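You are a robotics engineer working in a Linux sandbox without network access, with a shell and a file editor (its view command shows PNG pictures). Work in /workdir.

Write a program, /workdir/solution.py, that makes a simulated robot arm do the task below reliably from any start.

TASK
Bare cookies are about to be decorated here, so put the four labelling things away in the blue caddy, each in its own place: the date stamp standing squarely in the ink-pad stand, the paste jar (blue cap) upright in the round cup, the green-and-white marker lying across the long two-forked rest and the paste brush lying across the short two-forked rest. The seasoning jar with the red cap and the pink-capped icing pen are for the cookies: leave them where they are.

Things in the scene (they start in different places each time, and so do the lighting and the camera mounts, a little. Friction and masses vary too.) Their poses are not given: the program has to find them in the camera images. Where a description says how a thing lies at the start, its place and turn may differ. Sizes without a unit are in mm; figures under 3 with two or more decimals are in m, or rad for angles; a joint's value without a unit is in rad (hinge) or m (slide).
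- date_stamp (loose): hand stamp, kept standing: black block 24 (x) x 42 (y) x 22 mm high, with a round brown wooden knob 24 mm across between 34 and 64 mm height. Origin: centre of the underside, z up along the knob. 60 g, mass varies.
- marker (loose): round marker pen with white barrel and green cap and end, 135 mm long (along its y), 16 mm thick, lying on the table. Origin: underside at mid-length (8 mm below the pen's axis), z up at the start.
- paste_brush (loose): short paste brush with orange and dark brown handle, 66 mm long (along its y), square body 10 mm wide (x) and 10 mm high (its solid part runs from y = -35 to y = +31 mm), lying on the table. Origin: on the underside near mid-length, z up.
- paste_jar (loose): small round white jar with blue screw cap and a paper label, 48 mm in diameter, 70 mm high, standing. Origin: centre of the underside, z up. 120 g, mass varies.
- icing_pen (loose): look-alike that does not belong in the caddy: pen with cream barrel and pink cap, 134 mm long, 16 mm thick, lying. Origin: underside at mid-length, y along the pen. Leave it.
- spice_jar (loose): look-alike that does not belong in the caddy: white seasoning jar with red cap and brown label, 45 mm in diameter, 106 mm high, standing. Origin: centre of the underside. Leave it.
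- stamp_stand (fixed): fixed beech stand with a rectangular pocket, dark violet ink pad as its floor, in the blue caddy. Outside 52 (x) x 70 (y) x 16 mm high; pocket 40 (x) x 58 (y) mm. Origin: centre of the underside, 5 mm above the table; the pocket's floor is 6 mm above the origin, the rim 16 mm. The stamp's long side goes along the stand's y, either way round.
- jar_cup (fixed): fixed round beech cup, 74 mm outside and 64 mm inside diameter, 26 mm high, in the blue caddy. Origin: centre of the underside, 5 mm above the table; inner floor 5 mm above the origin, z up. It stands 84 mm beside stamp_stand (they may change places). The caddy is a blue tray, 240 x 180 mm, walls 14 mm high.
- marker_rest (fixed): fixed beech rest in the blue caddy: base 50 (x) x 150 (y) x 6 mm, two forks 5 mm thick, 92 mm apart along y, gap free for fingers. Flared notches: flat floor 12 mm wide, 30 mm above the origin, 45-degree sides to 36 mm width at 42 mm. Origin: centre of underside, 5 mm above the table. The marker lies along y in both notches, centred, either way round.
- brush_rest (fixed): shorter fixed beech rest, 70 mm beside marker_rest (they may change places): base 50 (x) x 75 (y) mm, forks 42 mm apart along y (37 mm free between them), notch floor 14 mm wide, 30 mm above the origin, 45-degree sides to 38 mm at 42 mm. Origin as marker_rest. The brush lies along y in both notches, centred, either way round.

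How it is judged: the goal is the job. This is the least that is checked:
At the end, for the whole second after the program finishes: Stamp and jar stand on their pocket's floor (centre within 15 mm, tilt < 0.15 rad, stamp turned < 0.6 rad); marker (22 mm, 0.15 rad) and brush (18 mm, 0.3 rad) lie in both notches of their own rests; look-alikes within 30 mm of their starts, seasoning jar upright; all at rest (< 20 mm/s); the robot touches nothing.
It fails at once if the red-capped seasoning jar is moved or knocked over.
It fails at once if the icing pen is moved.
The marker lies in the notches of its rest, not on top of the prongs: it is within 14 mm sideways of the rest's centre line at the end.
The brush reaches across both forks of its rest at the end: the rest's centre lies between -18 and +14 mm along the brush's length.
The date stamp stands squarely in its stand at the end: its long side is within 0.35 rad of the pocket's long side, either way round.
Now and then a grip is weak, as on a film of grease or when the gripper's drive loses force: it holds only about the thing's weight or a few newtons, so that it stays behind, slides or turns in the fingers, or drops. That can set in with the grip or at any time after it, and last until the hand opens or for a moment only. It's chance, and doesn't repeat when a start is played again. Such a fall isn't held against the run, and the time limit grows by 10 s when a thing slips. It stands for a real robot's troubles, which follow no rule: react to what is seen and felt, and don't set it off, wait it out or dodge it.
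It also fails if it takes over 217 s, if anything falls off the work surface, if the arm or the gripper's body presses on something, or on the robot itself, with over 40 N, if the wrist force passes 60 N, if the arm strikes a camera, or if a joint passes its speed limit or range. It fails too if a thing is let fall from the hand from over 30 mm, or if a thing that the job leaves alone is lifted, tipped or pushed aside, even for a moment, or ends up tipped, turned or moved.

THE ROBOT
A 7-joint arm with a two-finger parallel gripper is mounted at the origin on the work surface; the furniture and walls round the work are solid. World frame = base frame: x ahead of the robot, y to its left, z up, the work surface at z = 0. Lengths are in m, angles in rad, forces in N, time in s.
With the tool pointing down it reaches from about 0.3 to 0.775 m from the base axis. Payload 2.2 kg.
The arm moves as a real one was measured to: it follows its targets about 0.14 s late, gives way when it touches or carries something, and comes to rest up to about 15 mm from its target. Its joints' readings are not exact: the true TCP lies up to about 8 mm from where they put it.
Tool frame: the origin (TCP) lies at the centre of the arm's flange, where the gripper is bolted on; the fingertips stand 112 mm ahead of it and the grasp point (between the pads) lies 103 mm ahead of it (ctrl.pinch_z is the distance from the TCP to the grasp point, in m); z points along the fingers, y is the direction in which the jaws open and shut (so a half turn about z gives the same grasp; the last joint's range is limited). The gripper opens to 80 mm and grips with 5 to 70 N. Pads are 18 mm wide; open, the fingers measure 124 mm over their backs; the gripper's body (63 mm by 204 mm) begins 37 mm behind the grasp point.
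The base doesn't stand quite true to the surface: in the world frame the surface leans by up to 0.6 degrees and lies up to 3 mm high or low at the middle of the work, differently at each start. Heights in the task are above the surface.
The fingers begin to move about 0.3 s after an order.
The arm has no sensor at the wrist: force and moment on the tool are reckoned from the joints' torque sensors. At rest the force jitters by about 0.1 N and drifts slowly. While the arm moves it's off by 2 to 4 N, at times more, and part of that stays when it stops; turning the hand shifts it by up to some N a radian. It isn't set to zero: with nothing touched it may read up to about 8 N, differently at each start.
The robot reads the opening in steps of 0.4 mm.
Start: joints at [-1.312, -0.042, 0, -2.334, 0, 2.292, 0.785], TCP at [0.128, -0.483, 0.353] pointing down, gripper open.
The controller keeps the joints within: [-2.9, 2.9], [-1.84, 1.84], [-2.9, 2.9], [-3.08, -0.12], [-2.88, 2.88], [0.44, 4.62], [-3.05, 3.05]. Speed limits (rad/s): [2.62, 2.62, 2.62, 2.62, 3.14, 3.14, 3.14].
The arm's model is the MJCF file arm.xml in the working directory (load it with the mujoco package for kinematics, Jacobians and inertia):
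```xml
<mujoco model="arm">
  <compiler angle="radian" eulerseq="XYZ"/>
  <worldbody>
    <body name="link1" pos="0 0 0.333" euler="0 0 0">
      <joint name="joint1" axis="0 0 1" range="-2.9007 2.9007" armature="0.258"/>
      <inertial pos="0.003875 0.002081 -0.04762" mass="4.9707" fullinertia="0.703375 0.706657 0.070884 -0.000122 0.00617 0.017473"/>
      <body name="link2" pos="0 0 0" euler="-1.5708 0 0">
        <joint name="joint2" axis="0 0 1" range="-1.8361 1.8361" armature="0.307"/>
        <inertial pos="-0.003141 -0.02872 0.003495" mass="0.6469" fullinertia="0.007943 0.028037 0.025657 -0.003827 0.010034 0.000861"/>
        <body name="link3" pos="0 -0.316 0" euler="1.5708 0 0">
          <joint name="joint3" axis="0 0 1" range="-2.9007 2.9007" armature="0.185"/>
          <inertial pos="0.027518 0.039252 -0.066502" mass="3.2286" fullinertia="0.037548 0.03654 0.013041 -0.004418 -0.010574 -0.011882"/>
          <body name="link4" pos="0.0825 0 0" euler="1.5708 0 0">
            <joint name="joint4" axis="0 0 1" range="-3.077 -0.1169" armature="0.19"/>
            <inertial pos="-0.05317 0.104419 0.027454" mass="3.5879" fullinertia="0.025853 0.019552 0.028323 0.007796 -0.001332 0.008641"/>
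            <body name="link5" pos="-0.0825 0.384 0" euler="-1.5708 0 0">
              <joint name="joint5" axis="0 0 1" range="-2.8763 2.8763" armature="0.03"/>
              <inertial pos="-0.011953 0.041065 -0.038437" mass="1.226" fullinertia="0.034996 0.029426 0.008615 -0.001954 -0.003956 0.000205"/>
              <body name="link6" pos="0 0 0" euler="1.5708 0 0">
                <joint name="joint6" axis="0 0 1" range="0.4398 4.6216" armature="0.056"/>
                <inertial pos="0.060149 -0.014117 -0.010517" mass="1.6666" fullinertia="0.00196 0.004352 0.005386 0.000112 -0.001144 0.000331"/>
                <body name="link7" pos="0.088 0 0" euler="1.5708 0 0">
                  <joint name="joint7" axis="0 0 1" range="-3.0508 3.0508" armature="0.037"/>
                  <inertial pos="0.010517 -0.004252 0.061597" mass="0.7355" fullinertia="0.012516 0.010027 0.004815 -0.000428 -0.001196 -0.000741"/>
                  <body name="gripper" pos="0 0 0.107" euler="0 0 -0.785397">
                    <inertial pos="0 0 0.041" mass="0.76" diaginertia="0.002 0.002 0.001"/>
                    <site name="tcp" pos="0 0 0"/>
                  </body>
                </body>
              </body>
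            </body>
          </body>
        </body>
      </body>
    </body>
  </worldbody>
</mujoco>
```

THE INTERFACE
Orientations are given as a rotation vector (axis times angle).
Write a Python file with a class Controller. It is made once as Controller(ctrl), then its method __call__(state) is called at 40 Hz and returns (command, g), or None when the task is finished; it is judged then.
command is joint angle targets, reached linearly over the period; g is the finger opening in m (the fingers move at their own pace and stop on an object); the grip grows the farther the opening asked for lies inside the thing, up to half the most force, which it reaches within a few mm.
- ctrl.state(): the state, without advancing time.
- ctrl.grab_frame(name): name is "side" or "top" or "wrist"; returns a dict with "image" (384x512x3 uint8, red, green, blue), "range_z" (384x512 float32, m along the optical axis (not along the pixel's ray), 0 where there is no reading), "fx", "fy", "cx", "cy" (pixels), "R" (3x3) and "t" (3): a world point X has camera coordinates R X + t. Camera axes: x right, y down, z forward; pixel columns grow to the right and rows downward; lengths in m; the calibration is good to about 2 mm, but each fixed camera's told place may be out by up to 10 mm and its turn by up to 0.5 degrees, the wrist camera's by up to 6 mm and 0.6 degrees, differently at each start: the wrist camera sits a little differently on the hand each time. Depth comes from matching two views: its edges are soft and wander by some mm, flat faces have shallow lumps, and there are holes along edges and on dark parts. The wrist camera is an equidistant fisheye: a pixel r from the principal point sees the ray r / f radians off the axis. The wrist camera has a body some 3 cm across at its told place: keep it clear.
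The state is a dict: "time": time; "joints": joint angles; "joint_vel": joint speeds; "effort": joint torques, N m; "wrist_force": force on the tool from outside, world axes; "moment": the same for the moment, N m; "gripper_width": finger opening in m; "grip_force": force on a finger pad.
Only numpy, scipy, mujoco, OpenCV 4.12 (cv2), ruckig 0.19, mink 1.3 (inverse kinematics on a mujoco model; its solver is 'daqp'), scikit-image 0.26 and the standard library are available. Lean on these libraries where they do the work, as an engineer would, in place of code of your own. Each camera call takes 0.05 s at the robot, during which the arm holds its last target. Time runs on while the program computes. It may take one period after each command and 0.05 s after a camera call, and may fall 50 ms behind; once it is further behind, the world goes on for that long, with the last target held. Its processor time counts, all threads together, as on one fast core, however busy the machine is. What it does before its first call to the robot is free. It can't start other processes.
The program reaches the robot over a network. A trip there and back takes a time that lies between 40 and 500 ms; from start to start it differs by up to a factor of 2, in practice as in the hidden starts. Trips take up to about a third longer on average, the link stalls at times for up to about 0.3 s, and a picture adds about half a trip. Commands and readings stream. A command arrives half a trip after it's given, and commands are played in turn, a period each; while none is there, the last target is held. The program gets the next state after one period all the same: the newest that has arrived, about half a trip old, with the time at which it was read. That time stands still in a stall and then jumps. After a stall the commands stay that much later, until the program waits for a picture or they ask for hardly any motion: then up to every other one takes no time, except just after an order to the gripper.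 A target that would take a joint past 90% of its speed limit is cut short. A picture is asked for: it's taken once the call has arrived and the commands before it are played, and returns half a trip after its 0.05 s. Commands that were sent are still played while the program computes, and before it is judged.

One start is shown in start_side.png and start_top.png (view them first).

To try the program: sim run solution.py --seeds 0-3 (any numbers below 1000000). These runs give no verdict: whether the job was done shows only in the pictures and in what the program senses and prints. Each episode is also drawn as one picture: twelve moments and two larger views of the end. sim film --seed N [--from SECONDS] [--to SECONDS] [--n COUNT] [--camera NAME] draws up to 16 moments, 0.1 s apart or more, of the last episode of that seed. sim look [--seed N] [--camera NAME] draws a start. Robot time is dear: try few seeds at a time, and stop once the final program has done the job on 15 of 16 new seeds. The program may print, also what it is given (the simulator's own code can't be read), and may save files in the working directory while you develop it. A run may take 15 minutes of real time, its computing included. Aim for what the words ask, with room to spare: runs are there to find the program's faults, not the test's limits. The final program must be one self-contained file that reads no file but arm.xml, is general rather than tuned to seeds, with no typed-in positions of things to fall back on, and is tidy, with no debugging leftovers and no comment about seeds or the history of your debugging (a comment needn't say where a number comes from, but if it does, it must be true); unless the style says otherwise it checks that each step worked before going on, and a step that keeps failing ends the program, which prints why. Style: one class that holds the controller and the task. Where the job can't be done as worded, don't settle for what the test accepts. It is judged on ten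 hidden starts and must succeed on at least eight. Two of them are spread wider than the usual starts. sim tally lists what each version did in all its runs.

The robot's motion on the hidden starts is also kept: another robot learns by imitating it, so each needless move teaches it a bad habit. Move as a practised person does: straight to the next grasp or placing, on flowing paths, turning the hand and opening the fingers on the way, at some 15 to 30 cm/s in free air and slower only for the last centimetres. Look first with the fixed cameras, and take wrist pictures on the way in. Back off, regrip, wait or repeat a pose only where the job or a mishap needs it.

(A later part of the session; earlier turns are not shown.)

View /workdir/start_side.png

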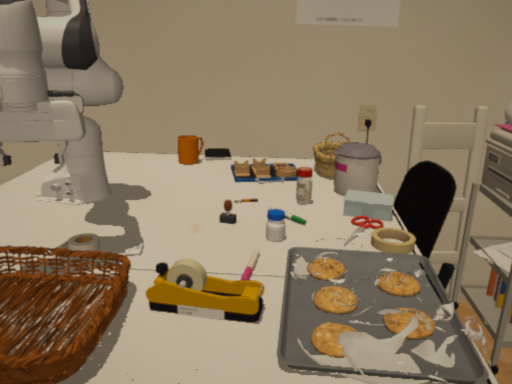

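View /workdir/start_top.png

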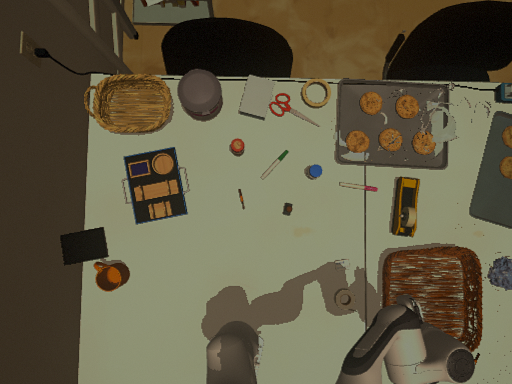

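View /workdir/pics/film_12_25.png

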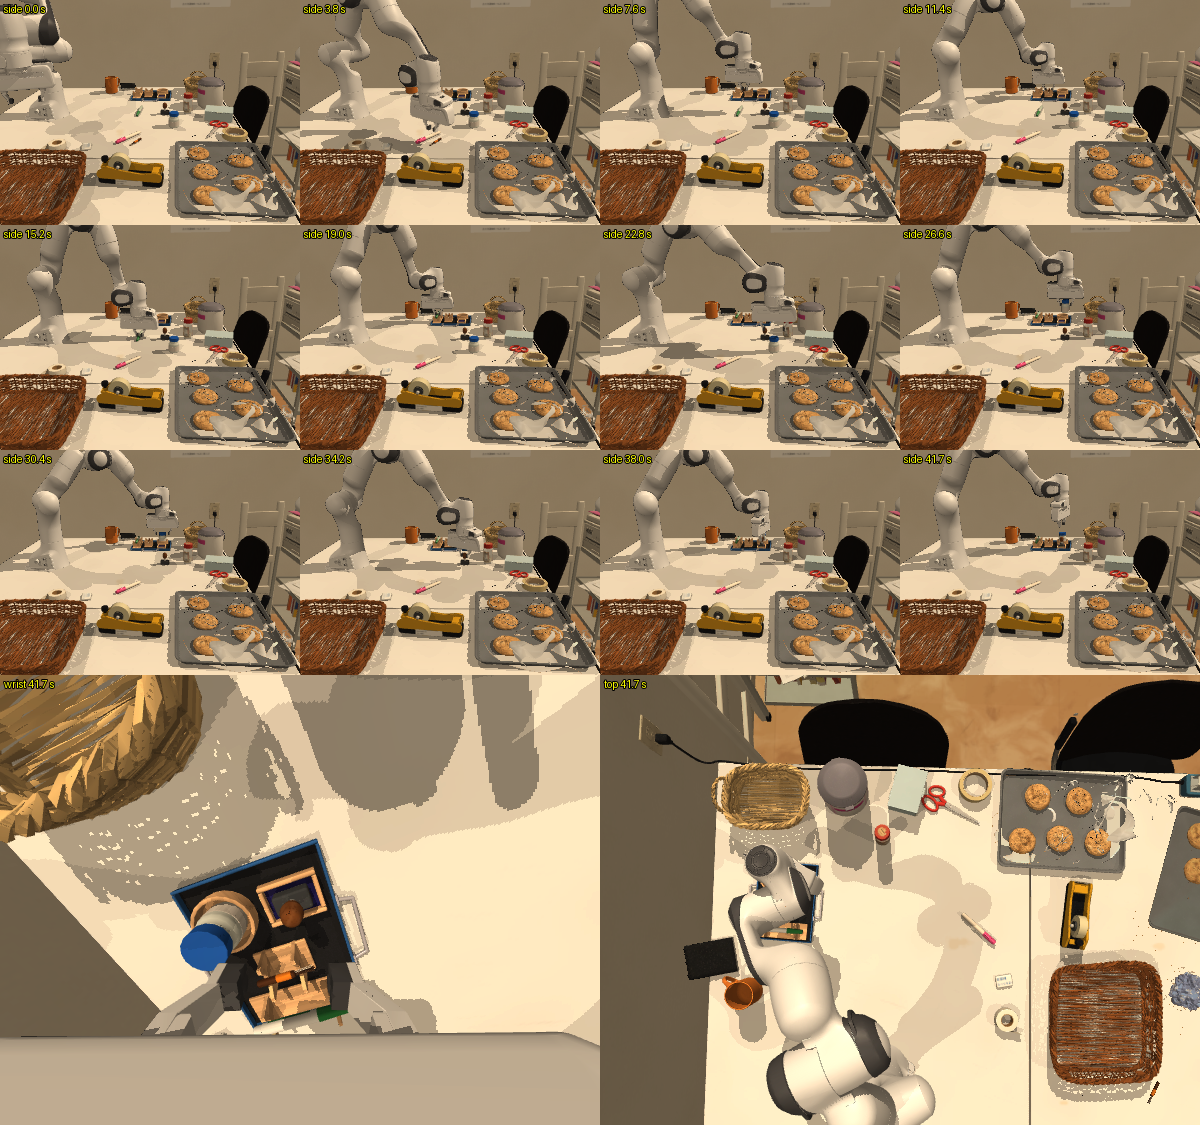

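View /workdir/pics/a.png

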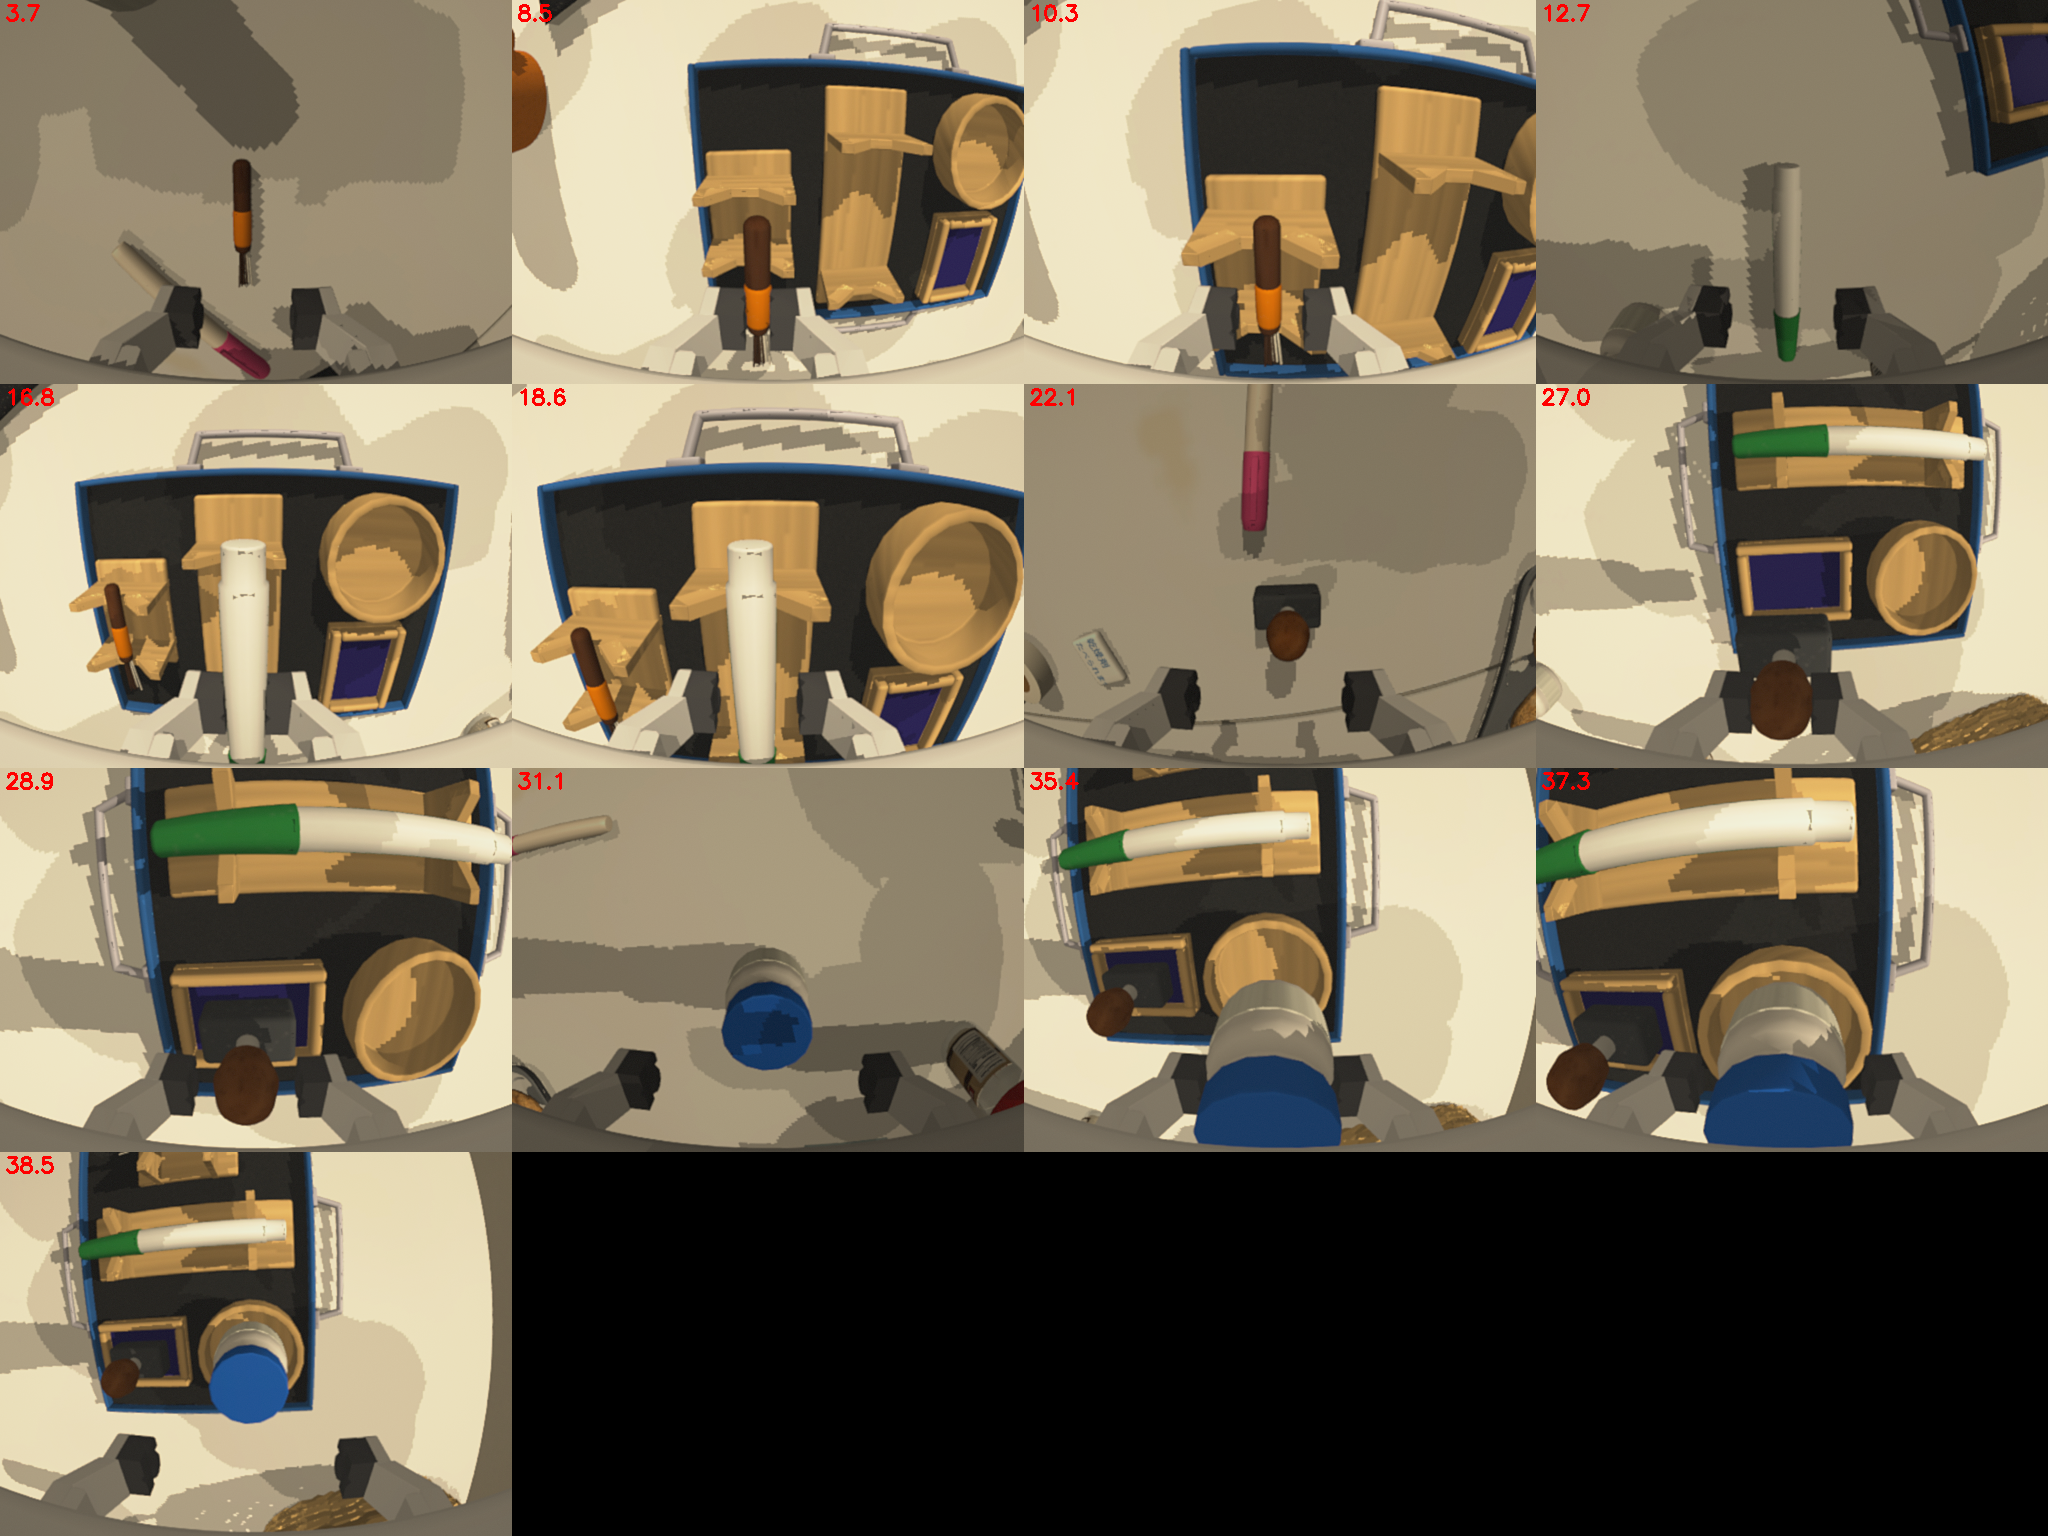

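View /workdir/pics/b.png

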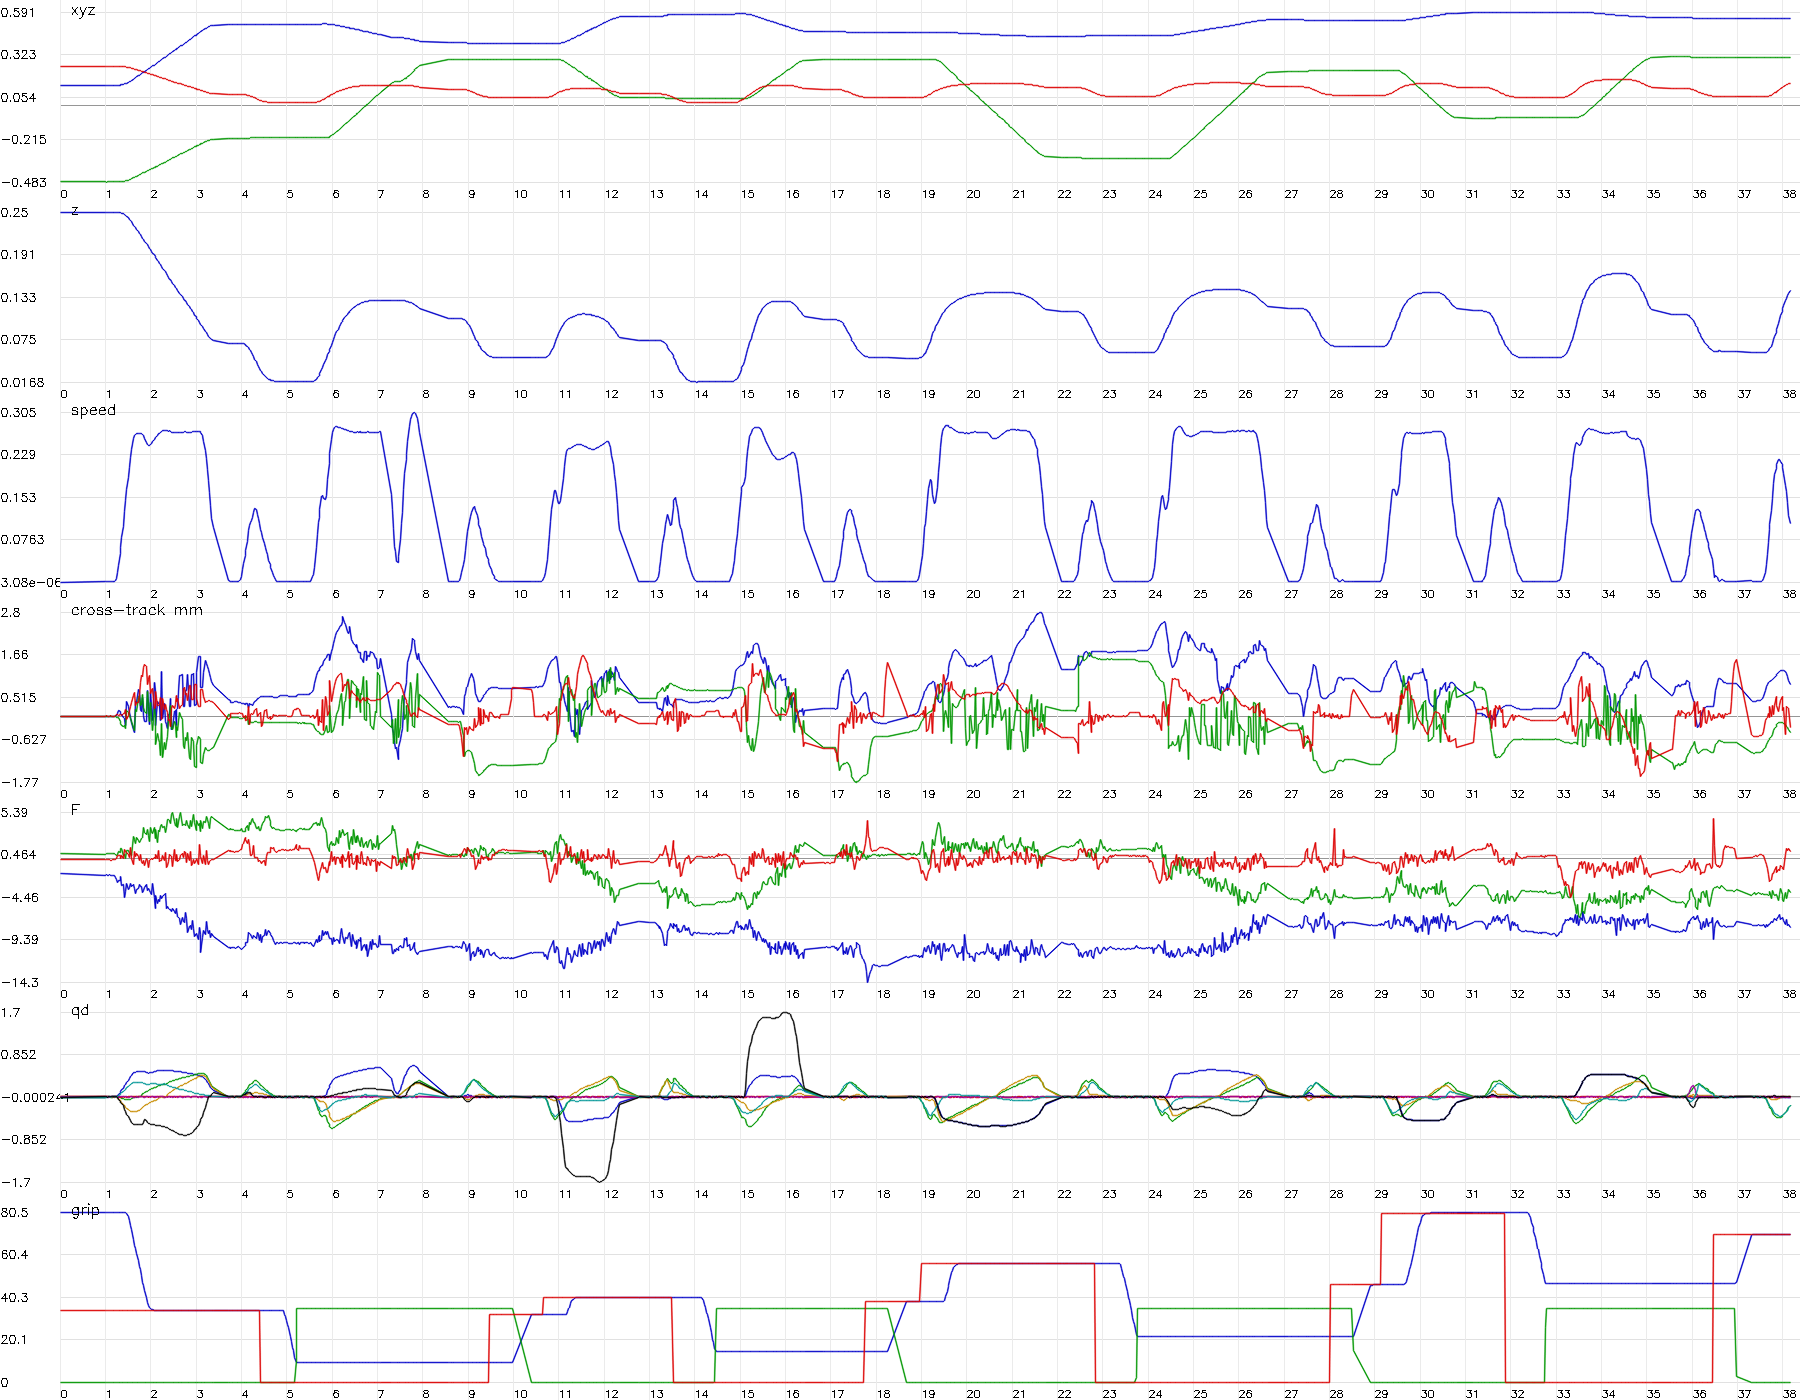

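```bash
cd /workdir; python - <<'E'
import sys; sys.path.insert(0,'dev'); from ed import Ed
r=Ed()
r.between('    def pick(self, thing, plan):','    def grip_lost','''    def pick(self, thing, plan):
        look = plan.pose.copy()
        look[2] = max(look[2] + 0.068, to_world(thing.skin, thing.pose)[:, 2].max() + 0.04)
        look[4] = np.clip(look[4], -0.3, 0.3)
        yield from self.travel(look, plan.opening)

        view = self.wrist_view()
        if thing.disturbed:
            self.see_caddy(view)
        pose = self.locate(thing, view, near=thing.pose)
        if pose is None:
            self.say(f"the {thing.name} is not where it was seen")
            return False
        if not thing.disturbed and np.linalg.norm(pose[0] - thing.pose[0]) < MAP_ERROR:
            self.shift_map(pose[0] - thing.pose[0])
        thing.pose = pose
        if self.is_seated(thing):
            return False
        plan = self.plan_grasp(thing, self.neighbours(thing, view), aimed=True)
        if plan.clearance < LEAST_CLEARANCE:
            self.say(f"no room for the hand at the {thing.name}")
            return False

        self.opening = plan.opening
        if not (yield from self.lower(plan.pose, close=True)):
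            self.say(f"the fingers met something above the {thing.name}")
            return False
        if not (yield from self.grip(thing, plan.opening)):
            return False
        self.note_hold(thing, pose, hand_frame(self.measured_pose()))
        self.held, thing.grasp = thing, plan.pose
        return True

    def grip(self, thing, opening):
        """Close the fingers; true once they press firmly on something as wide as the thing."""
        for _ in range(3):
            self.opening = 0.0
            start = moved_at = self.state["time"]
            width = opening
            while self.state["time"] < start + 2.0:
                yield self.command(self.pose)
                if abs(self.state["gripper_width"] - width) > 0.0006:
                    width, moved_at = self.state["gripper_width"], self.state["time"]
                stopped = width < opening - 0.003 and self.state["time"] > moved_at + 0.2
                if stopped or self.state["grip_force"] > FIRM_GRIP:
                    break
            if abs(self.state["gripper_width"] / thing.width - 1) > 0.35:
                self.say(f"the fingers did not close on the {thing.name}")
                return False
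            if self.state["grip_force"] > FIRM_GRIP:
                return True
            self.say(f"the grip on the {thing.name} is weak")
            yield from self.open_fingers(opening)
        return False

    def open_fingers(self, opening):
        self.opening = opening
        yield from self.hold(0.5)

    def place(self, thing):
        for _ in range(3):
            plan = self.plan_placing(thing, thing.in_hand, self.obstacles([thing]), self.pose[3])
            if plan.clearance == UNREACHABLE:
                break
            yield from self.travel(plan.pose + 0.05 * UP)
            if self.grip_lost():
                break
            view = self.wrist_view()
            if self.grip_lost():
                break
            if not (self.see_caddy(view) and self.see_in_hand(thing, view)):
                self.say(f"the {thing.name} and its place are not seen clearly")
                continue
            plan = self.plan_placing(thing, thing.in_hand, self.obstacles([thing]), self.pose[3], aimed=True)
            if plan.clearance < LEAST_CLEARANCE:
                self.say(f"the {thing.name} sits badly in the fingers")
                break
            if (yield from self.lower(plan.pose - 0.001 * UP)) and (yield from self.arrive(plan.pose)):
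                yield from self.release(thing)
                return self.see_in_place(thing)
            if self.grip_lost():
                break
            self.say(f"the {thing.name} did not go down into its place")
        if not self.grip_lost():
            yield from self.put_back(thing)
        if self.grip_lost():
            self.say(f"the {thing.name} slipped from the fingers")
        return False

    def release(self, thing):
        hand = hand_frame(self.measured_pose())
        thing.pose = (to_world(thing.in_hand[0], hand), hand[1] @ thing.in_hand[1])
        self.held = None
        yield from self.open_fingers(thing.width + RELEASE_GAP)

    def put_back(self, thing):
        """Set a badly held thing down where it was picked up, to take it afresh."""
        hanging = to_world(to_world(thing.skin, thing.in_hand), hand_frame(thing.grasp))
        sag = max(to_world(thing.skin, thing.pose)[:, 2].min() - hanging[:, 2].min(), 0)
        yield from self.travel(thing.grasp + (sag + 0.04) * UP)
        if not self.grip_lost():
            # A bar that has swung is pressed level again as the hand comes down.
            yield from self.lower(thing.grasp + (sag if thing.axis == 2 else 0) * UP)
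        if not self.grip_lost():
            yield from self.release(thing)

    def recover(self, thing):
        """After a mishap, find the thing again: from here, from above, or with the arm out of the way."""
        self.held = None
        thing.disturbed = True
        if thing in self.put_away:
            self.put_away.remove(thing)
        if self.opening == 0:
            self.opening = thing.width + RELEASE_GAP
            if self.state["gripper_width"] > 0.004:
                yield from self.open_fingers(self.opening)
        yield from self.rise_to(0.12)
        view = self.wrist_view()
        self.see_caddy(view)
        pose = self.locate(thing, view) or self.locate(thing, self.top_view())
        if pose is None:
            yield from self.travel(self.home)
            pose = self.locate(thing, self.top_view()) or self.locate(thing, self.top_view())
        if pose is None:
            raise RuntimeError(f"the {thing.name} is lost from sight")
        thing.pose = pose
        if self.is_seated(thing):
            self.put_away.append(thing)

    def withdraw(self):
        """Lift the hand clear and make sure that nothing has left its place."""
        yield from self.rise_to(0.14)
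        view = self.wrist_view()
        for thing in list(self.put_away):
            if self.sees_through(thing, view):
                self.say(f"the {thing.name} has left its place")
                yield from self.recover(thing)

''')
r('''FIRM_GRIP = 15.0
''','''UNREACHABLE = -1.0
FIRM_GRIP = 15.0
RELEASE_GAP = 0.022
MAP_ERROR = 0.035
''')
r('clearance=-1.0, pose=self.pose, opening','clearance=UNREACHABLE, pose=self.pose, opening')
r('clearance=-1.0, pose=self.pose)','clearance=UNREACHABLE, pose=self.pose)')
r('thing.width + 0.022, points','thing.width + RELEASE_GAP, points')
r('pose=None, in_hand=None,','pose=None, in_hand=None, grasp=None,')
r('''            plan = self.plan_grasp(thing, self.obstacles([thing]))
''','''            plan = self.plan_grasp(thing, self.obstacles([thing]))
            if plan.clearance == UNREACHABLE:
                raise RuntimeError(f"the {thing.name} lies out of reach")
''')
r('def wrist_yaw(self, position, yaw):','def wrist_yaw(self, position, yaw, aimed):')
r('''        return straight + angle if abs(angle) < self.model.jnt_range[6, 1] - JOINT_MARGIN else None''','''        limit = self.model.jnt_range[6, 1] - JOINT_MARGIN * (1 if aimed else 2)
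        return straight + angle if abs(angle) < limit else None''')
r('JOINT_MARGIN = 0.15','JOINT_MARGIN = 0.1')
r('self.wrist_yaw(centre, yaw)','self.wrist_yaw(centre, yaw, aimed)')
r('self.wrist_yaw(seat, yaw)','self.wrist_yaw(seat, yaw, aimed)')
r('''        """Whether the joints can take a tilted hand pose, starting from the upright one."""
        if abs(pose[4]) < 0.1:''','''        """Whether the joints can take a hand pose, coming from the present one."""
        if abs(pose[4]) < 0.1 and 0.3 < np.hypot(*pose[:2]) < 0.76:''')
r('margins = (0.012, 0.009, 0.006) if','margins = (0.012, 0.009, 0.006, 0.004) if')
r('self.crowding(r[0]) - 150 * r[1])','self.crowding(r[0]) + 0.012 / r[1])')
r('150 * (margins[0] - margin)','0.012 / margin - 0.012 / margins[0]')
r('if abs(pitch) < 0.04:','if abs(pitch) < 0.06:')
r('''        rise = max(rise, min(0.02, 0.1 - start[2]))
        span = np.linalg.norm((goal - start)[:2])
''','''        span = np.linalg.norm((goal - start)[:2])
        if span > 0.03 and start[2] < 0.07:
            rise = max(rise, 0.02)
''')
r('goal[2] + 0.0015:','goal[2] + 0.007:')
r('''        return (yield from self.follow(corners, watch, soft=True))

''','''        if (yield from self.follow(corners, watch, soft=True)):
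            return True
        yield from self.rise_to(self.measured_pose()[2] if self.blocked() else 0)
        return False

    def rise_to(self, height):
        if height > self.pose[2] + 0.002:
            yield from self.follow([self.pose, self.pose + (height - self.pose[2]) * UP])

''')
r('''        return joints + np.linalg.solve(JOINT_SPRING + jacobian.T @ TOOL_SPRING @ jacobian, torque)''','''        lead = np.linalg.solve(JOINT_SPRING + jacobian.T @ TOOL_SPRING @ jacobian, torque)
        return np.clip(joints + lead, *(self.model.jnt_range + (0.02, -0.02)).T)''')
r.between('    def see_caddy','    def see_in_hand','''    def see_caddy(self, view):
        """Fit the caddy in a wrist view, and move the map with it; false if too little of it shows."""
        position, frame = self.caddy.pose
        inside = np.all(abs(to_local(view.points, self.caddy.pose)[:, :2]) < (0.14, 0.11), axis=1)
        points = view.points[inside & (view.points[:, 2] > 0.003) & (view.points[:, 2] < 0.052)]
        for thing in self.put_away:
            points = points[thing.shape(to_local(points, thing.pose)) > 0.008]
        walls = points[points[:, 2] > 0.016]
        if len(walls) < 400:
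            return False
        slides = np.array(list(product(*[np.arange(-0.024, 0.025, 0.006)] * 2, [0])))
        local = to_local(walls[thin_out(len(walls), 200)] - slides[:, None], self.caddy.pose)
        slide = slides[np.minimum(abs(self.caddy.wood(local)), 0.006).sum(1).argmin()]
        pose = self.align_surface(self.caddy, np.vstack([walls, points[::6]]), (position + slide, frame),
                                  tilting=False, gates=(0.008, 0.004, 0.002))
        if pose is None or np.mean(abs(self.caddy.wood(to_local(walls, pose))) < 0.002) < 0.5:
            return False
        self.shift_map(pose[0] - position)
        self.caddy.pose = pose
        return True

''')
r('''            self.say(f"the {thing.name} is not seen clearly in the fingers")
''','')
r('''        seen = seen[(seen[:, 2] > 0.007) & (seen[:, 2] < 0.04)]
''','''        seen = seen[(seen[:, 2] > 0.007) & (hand_shape(self.opening)(to_local(seen, view.hand)) > 0.01)]
''')
r('the low ones as the wrist camera sees them, the tall ones from the map','what the wrist camera sees, and the tall ones on the map')
t=Ed('dev/tail.py')
t('def grip(s,t):','def grip(s,t,o):'); t('super().grip(t)','super().grip(t,o)')
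t('''        s.say(f'   seat''','''        if t.disturbed or np.linalg.norm(t.pose[0]-s.caddy.pose[0])<.12: s.say(f'   seat''')
E
sim run dev/cap.py --seeds 100-131 | grep -v -e peaks -e printed | paste - - | awk '{print $2,$NF}' | tee data/seeds.txt | tr '\n' ' '
```

```bash
cd /workdir; cat > dev/plan.py <<'E'
from off import *
names={l.split()[1]:l.split()[0] for l in open('data/seeds.txt') if len(l.split())==2}
ims=[]
for p in sorted(glob.glob('data/cap*'),key=lambda p:names.get(p[9:15],'z')):
    d=pickle.load(open(p,'rb')); c=S.Controller(Fake(d)); c.state=d['state']; m0=c.match; sc=[]
    def m(body,*a):
        r=m0(body,*a); x='%.2f'%r[0]
        if body.name!='caddy' and r[1] is not None: x+='/%.2f'%m0(body,c.subset(a[0],np.linalg.norm(a[0].points-r[1][0],axis=1)>.08),*a[1:])[0]
        sc.append(x); return r
    c.match=m; nm=names.get(p[9:15],p[5:])
    try: c.survey()
    except RuntimeError as e: print(nm,e,sc); continue
    im=draw(c,d['top']); cv2.putText(im,nm,(5,480),0,1,(0,0,255),2); ims.append(cv2.resize(im,None,fx=.57,fy=.57,interpolation=cv2.INTER_AREA))
    out=[];tm=0
    while len(c.put_away)<4:
        t0=time.process_time(); t,pl=c.choose_next(); tm=max(tm,time.process_time()-t0); h=S.hand_frame(pl.pose); c.note_hold(t,t.pose,h)
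        pp=c.plan_placing(t,t.in_hand,c.obstacles([t]),pl.pose[3]); h=S.hand_frame(pp.pose)
        out.append(f'{t.name[:2]} r{pl.clearance*1000:3.0f}/{pp.clearance*1000:3.0f} p{np.degrees(pl.pose[4]):3.0f} m{(pl.opening-t.width)*500:2.0f}')
        t.pose=(S.to_world(t.in_hand[0],h),h[1]@t.in_hand[1]); c.put_away.append(t); c.pose=pp.pose; c.recent=[c.solve(pp.pose,c.solve(pp.pose,c.solve(pp.pose,c.recent[0])))]*2
    print(nm[:6].ljust(6),' '.join(sc),'|',' | '.join(out),'%.2f'%tm)
ims=ims[:32]; cv2.imwrite('pics/a.png',np.vstack([np.hstack(ims[i:i+4]) for i in range(0,len(ims)//4*4,4)]))
E
export OMP_NUM_THREADS=1 OPENBLAS_NUM_THREADS=1; python dev/plan.py
```

View /workdir/pics/a.png

```text
100: fb1700 101: 63ffc4 102: 94c390 103: 50c0b2 104: 1b57ba 105: 3d88f4 106: 67d7e5 107: 01abae 108: e712bf 109: b4aac3 110: bef0de 111: fbbd5d 112: c175d0 113: d7afba 114: 928304 115: 3b9106 116: 9e2533 117: 64666c 118: 6e5b61 119: fb24be 120: 0ee1ef 121: 1a2311 122: 668c85 123: 9c8522 124: c937c6 125: 5818d9 126: 38fdd3 127: c3269e 128: a14889 129: 65293e 130: 0a6aa9 131: af843b run run
```

```text
100:   0.45 0.73 0.79/0.00 1.11/0.00 0.58/0.03 1.13/0.00 | ma r 27/ 16 p  0 m12 | br r 33/ 10 p  0 m12 | st r 79/ 40 p  0 m16 | ja r 48/ 19 p  0 m16 0.07
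101:   0.40 0.29 0.90/0.00 1.02/0.00 0.77/0.02 1.33/0.00 | br r 30/ 10 p  0 m12 | st r 93/ 21 p  0 m16 | ja r100/ 19 p  0 m16 | ma r 42/ 18 p  0 m12 0.32
102:   0.49 0.63 0.95/0.00 1.12/0.09 0.74/0.07 1.06/0.00 | ma r 20/ 16 p  0 m12 | br r 34/ 10 p  0 m12 | st r100/ 18 p  0 m16 | ja r 93/ 25 p  0 m16 0.01
103:   0.81 0.58 0.83/0.00 1.06/0.00 0.67/0.15 1.20/0.00 | br r 51/ 10 p  0 m12 | ma r  6/ 15 p  0 m12 | st r 12/ 62 p  0 m16 | ja r 89/ 13 p  0 m16 0.06
104:   0.50 0.28 0.82/0.00 1.03/0.00 0.64/0.00 1.28/0.00 | ma r 52/ 15 p  0 m12 | br r 15/  9 p-15 m12 | st r 61/100 p  0 m16 | ja r 67/ 18 p  0 m16 0.04
105:   0.90 0.61 0.92/0.00 1.02/0.00 0.80/0.01 1.32/0.00 | br r 37/ 10 p  0 m12 | ma r 25/ 15 p  0 m12 | st r 45/ 14 p  0 m16 | ja r 43/ 10 p  0 m16 0.01
106:   0.51 0.83 0.86/0.00 1.03/0.00 0.50/0.14 1.36/0.00 | br r-14/  7 p-30 m12 | ma r 42/ 15 p  0 m12 | ja r 48/ 12 p  0 m16 | st r 48/ 21 p  0 m16 0.12
107:   0.75 0.53 0.81/0.00 1.07/0.11 0.71/0.00 1.21/0.00 | ma r 28/ 18 p  0 m12 | br r 34/ 10 p  0 m12 | st r100/ 52 p  0 m16 | ja r 82/ 14 p  0 m16 0.03
108:   0.53 0.84 0.75/0.00 1.11/0.00 0.68/0.00 1.30/0.00 | ma r 17/ 13 p  0 m12 | st r 23/ 16 p  0 m16 | br r 45/ 10 p  0 m12 | ja r100/ 12 p  0 m16 0.07
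109:   0.89 0.60 0.87/0.00 1.08/0.00 0.70/0.17 1.37/0.00 | br r 48/ 10 p  0 m12 | st r100/100 p  0 m16 | ma r100/ 11 p  0 m12 | ja r 77/ 12 p  0 m16 0.11
110:   0.53 0.74 0.84/0.00 1.15/0.00 0.75/0.10 1.24/0.00 | br r 30/ 10 p  0 m12 | st r100/ 33 p  0 m16 | ja r100/ 19 p  0 m16 | ma r 69/ 16 p  0 m12 0.22
111:   0.55 0.87 0.91/0.00 1.15/0.00 0.64/0.35 1.35/0.00 | br r 61/ 10 p  0 m12 | ma r 31/ 15 p  0 m12 | st r 23/100 p  0 m16 | ja r 38/ 14 p  0 m16 0.02
112:   0.59 0.41 0.79/0.00 1.01/0.00 0.60/0.02 1.37/0.00 | ma r 51/ 15 p  0 m12 | br r 78/ 10 p  0 m12 | st r 21/ 73 p  0 m16 | ja r 16/ 16 p  0 m16 0.05
113:   0.39 0.57 0.85/0.00 1.08/0.00 0.60/0.21 1.21/0.00 | ma r 20/ 15 p  0 m12 | br r 86/ 10 p  0 m12 | st r 68/ 52 p  0 m16 | ja r 16/ 14 p  0 m16 0.02
114:   0.83 0.57 0.88/0.00 1.04/0.22 0.65/0.00 0.95/0.00 | ma r 15/ 15 p  0 m12 | st r100/ 62 p  0 m16 | ja r 80/ 19 p  0 m16 | br r 19/ 10 p  0 m12 0.03
115:   0.82 0.59 0.79/0.00 0.93/0.00 0.71/0.00 1.47/0.00 | br r 36/ 10 p  0 m12 | st r100/ 44 p  0 m16 | ja r100/ 44 p  0 m16 | ma r 88/ 18 p  0 m12 0.04
116:   0.74 0.57 0.75/0.00 1.06/0.00 0.73/0.00 1.32/0.00 | br r 34/ 10 p  0 m12 | ma r 29/ 18 p  0 m12 | st r100/ 17 p  0 m16 | ja r 87/  9 p  0 m16 0.02
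117:   0.88 0.57 0.72/0.00 1.10/0.00 0.66/0.05 1.40/0.00 | br r 28/ 10 p  0 m12 | ma r 25/ 15 p  0 m12 | st r 15/ 32 p  0 m16 | ja r 16/ 23 p  0 m16 0.02
118:   0.32 0.44 0.86/0.00 0.90/0.00 0.64/0.05 1.24/0.00 | ma r 55/ 16 p  0 m12 | br r 90/ 10 p  0 m12 | st r 84/ 62 p  0 m16 | ja r 22/ 13 p  0 m16 0.02
119:   0.55 0.77 0.84/0.00 1.00/0.00 0.72/0.03 1.37/0.00 | ma r 86/ 16 p  0 m12 | br r 48/ 10 p  0 m12 | st r100/ 56 p  0 m16 | ja r 92/ 17 p  0 m16 0.04
120:   0.78 0.55 0.71/0.00 1.00/0.00 0.60/0.00 1.28/0.00 | br r 24/ 10 p  0 m12 | ma r 39/ 18 p  0 m12 | st r 89/ 69 p  0 m16 | ja r 26/ 42 p  0 m16 0.02
121:   0.62 0.81 0.67/0.00 0.96/0.00 0.77/0.09 1.25/0.00 | ma r 11/ 15 p  0 m12 | br r -9/ 10 p  0 m12 | st r 43/ 33 p  0 m16 | ja r 57/ 15 p  0 m16 0.12
122:   0.84 0.58 0.99/0.00 1.05/0.00 0.66/0.02 1.16/0.00 | br r 14/ 10 p  0 m 9 | ma r100/ 15 p  0 m12 | ja r 32/ 12 p  0 m16 | st r 14/ 14 p  0 m16 0.06
123:   0.73 0.59 0.83/0.00 1.14/0.00 0.65/0.26 1.24/0.00 | ma r 38/ 18 p  0 m12 | br r 71/ 10 p  0 m12 | st r 17/100 p  0 m16 | ja r100/ 42 p  0 m16 0.05
124:   0.83 0.60 0.94/0.00 1.13/0.09 0.58/0.14 1.13/0.00 | br r 15/ 10 p  0 m12 | ma r 31/ 15 p  0 m12 | st r 80/ 48 p  0 m16 | ja r 37/ 13 p  0 m16 0.01
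125:   0.76 0.57 0.78/0.00 1.10/0.00 0.66/0.01 1.21/0.00 | br r 22/ 10 p  0 m12 | ma r 19/ 18 p  0 m12 | st r 64/100 p  0 m16 | ja r 41/ 47 p  0 m16 0.04
126:   0.58 0.84 0.86/0.00 1.07/0.00 0.72/0.08 1.24/0.00 | br r 11/ 10 p  0 m12 | ma r 37/ 15 p  0 m12 | st r100/ 38 p  0 m16 | ja r 39/ 13 p  0 m16 0.01
127:   0.48 0.65 0.94/0.00 1.03/0.00 0.74/0.11 1.37/0.00 | ma r 25/ 16 p  0 m12 | br r 24/ 10 p  0 m12 | st r100/100 p  0 m16 | ja r 78/ 14 p  0 m16 0.01
128:   0.75 0.55 0.88/0.00 0.97/0.00 0.74/0.11 1.24/0.00 | br r 12/ 10 p  0 m12 | ma r 39/ 15 p  0 m12 | st r100/ 62 p  0 m16 | ja r100/ 21 p  0 m16 0.01
129:   0.87 0.62 0.82/0.00 1.04/0.00 0.68/0.02 1.24/0.00 | ma r 66/ 15 p  0 m12 | br r 12/ 10 p  0 m12 | st r 17/ 83 p  0 m16 | ja r 61/ 14 p  0 m16 0.03
130:   0.82 0.57 1.04/0.00 0.99/0.31 0.66/0.13 1.31/0.00 | ma r 68/ 15 p  0 m12 | br r 36/ 10 p  0 m12 | st r 55/ 57 p  0 m16 | ja r 53/ 17 p  0 m16 0.02
131:   0.70 0.52 0.75/0.00 1.02/0.21 0.72/0.03 1.21/0.00 | br r 37/ 10 p  0 m12 | ma r 34/ 18 p  0 m12 | st r 67/ 94 p  0 m16 | ja r 72/ 16 p  0 m16 0.02
cap1_9 0.80 0.56 0.92/0.00 1.07/0.20 0.68/0.05 1.30/0.00 | br r 35/  9 p  0 m12 | ma r 60/ 15 p  0 m12 | st r 39/100 p  0 m16 | ja r 93/ 26 p  0 m16 0.05
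cap_a9 0.77 0.60 0.84/0.00 1.19/0.00 0.71/0.00 1.29/0.00 | br r 12/ 10 p  0 m 9 | ma r 23/ 18 p  0 m12 | ja r 74/ 38 p  0 m16 | st r 30/ 18 p  0 m16 0.05
cap_1f 0.49 0.73 0.78/0.00 0.94/0.00 0.67/0.00 1.21/0.00 | ma r 39/ 15 p  0 m12 | br r100/ 10 p  0 m12 | st r 27/ 18 p  0 m16 | ja r 71/ 18 p  0 m16 0.02
cap_2c 0.57 0.75 0.81/0.00 1.19/0.00 0.69/0.13 1.36/0.00 | br r 30/ 10 p  0 m12 | ma r 33/ 16 p  0 m12 | st r 53/ 45 p  0 m16 | ja r 82/ 18 p  0 m16 0.03
cap_ad 0.83 0.56 0.76/0.00 1.06/0.00 0.68/0.00 1.34/0.00 | ma r 51/ 15 p  0 m12 | st r 79/100 p  0 m16 | ja r 16/ 12 p  0 m16 | br r  9/ 10 p  0 m 6 0.09
cap0_9 0.73 0.55 0.81/0.00 0.95/0.00 0.68/0.13 1.31/0.00 | ma r 48/ 18 p  0 m12 | br r 59/ 10 p  0 m12 | ja r 21/ 53 p  0 m16 | st r 54/ 37 p  0 m16 0.02
cap_98 0.86 0.62 0.88/0.00 1.16/0.00 0.70/0.04 1.04/0.00 | br r 27/ 10 p  0 m12 | st r100/100 p  0 m16 | ja r 61/ 13 p  0 m16 | ma r 33/  8 p  0 m12 0.08
```

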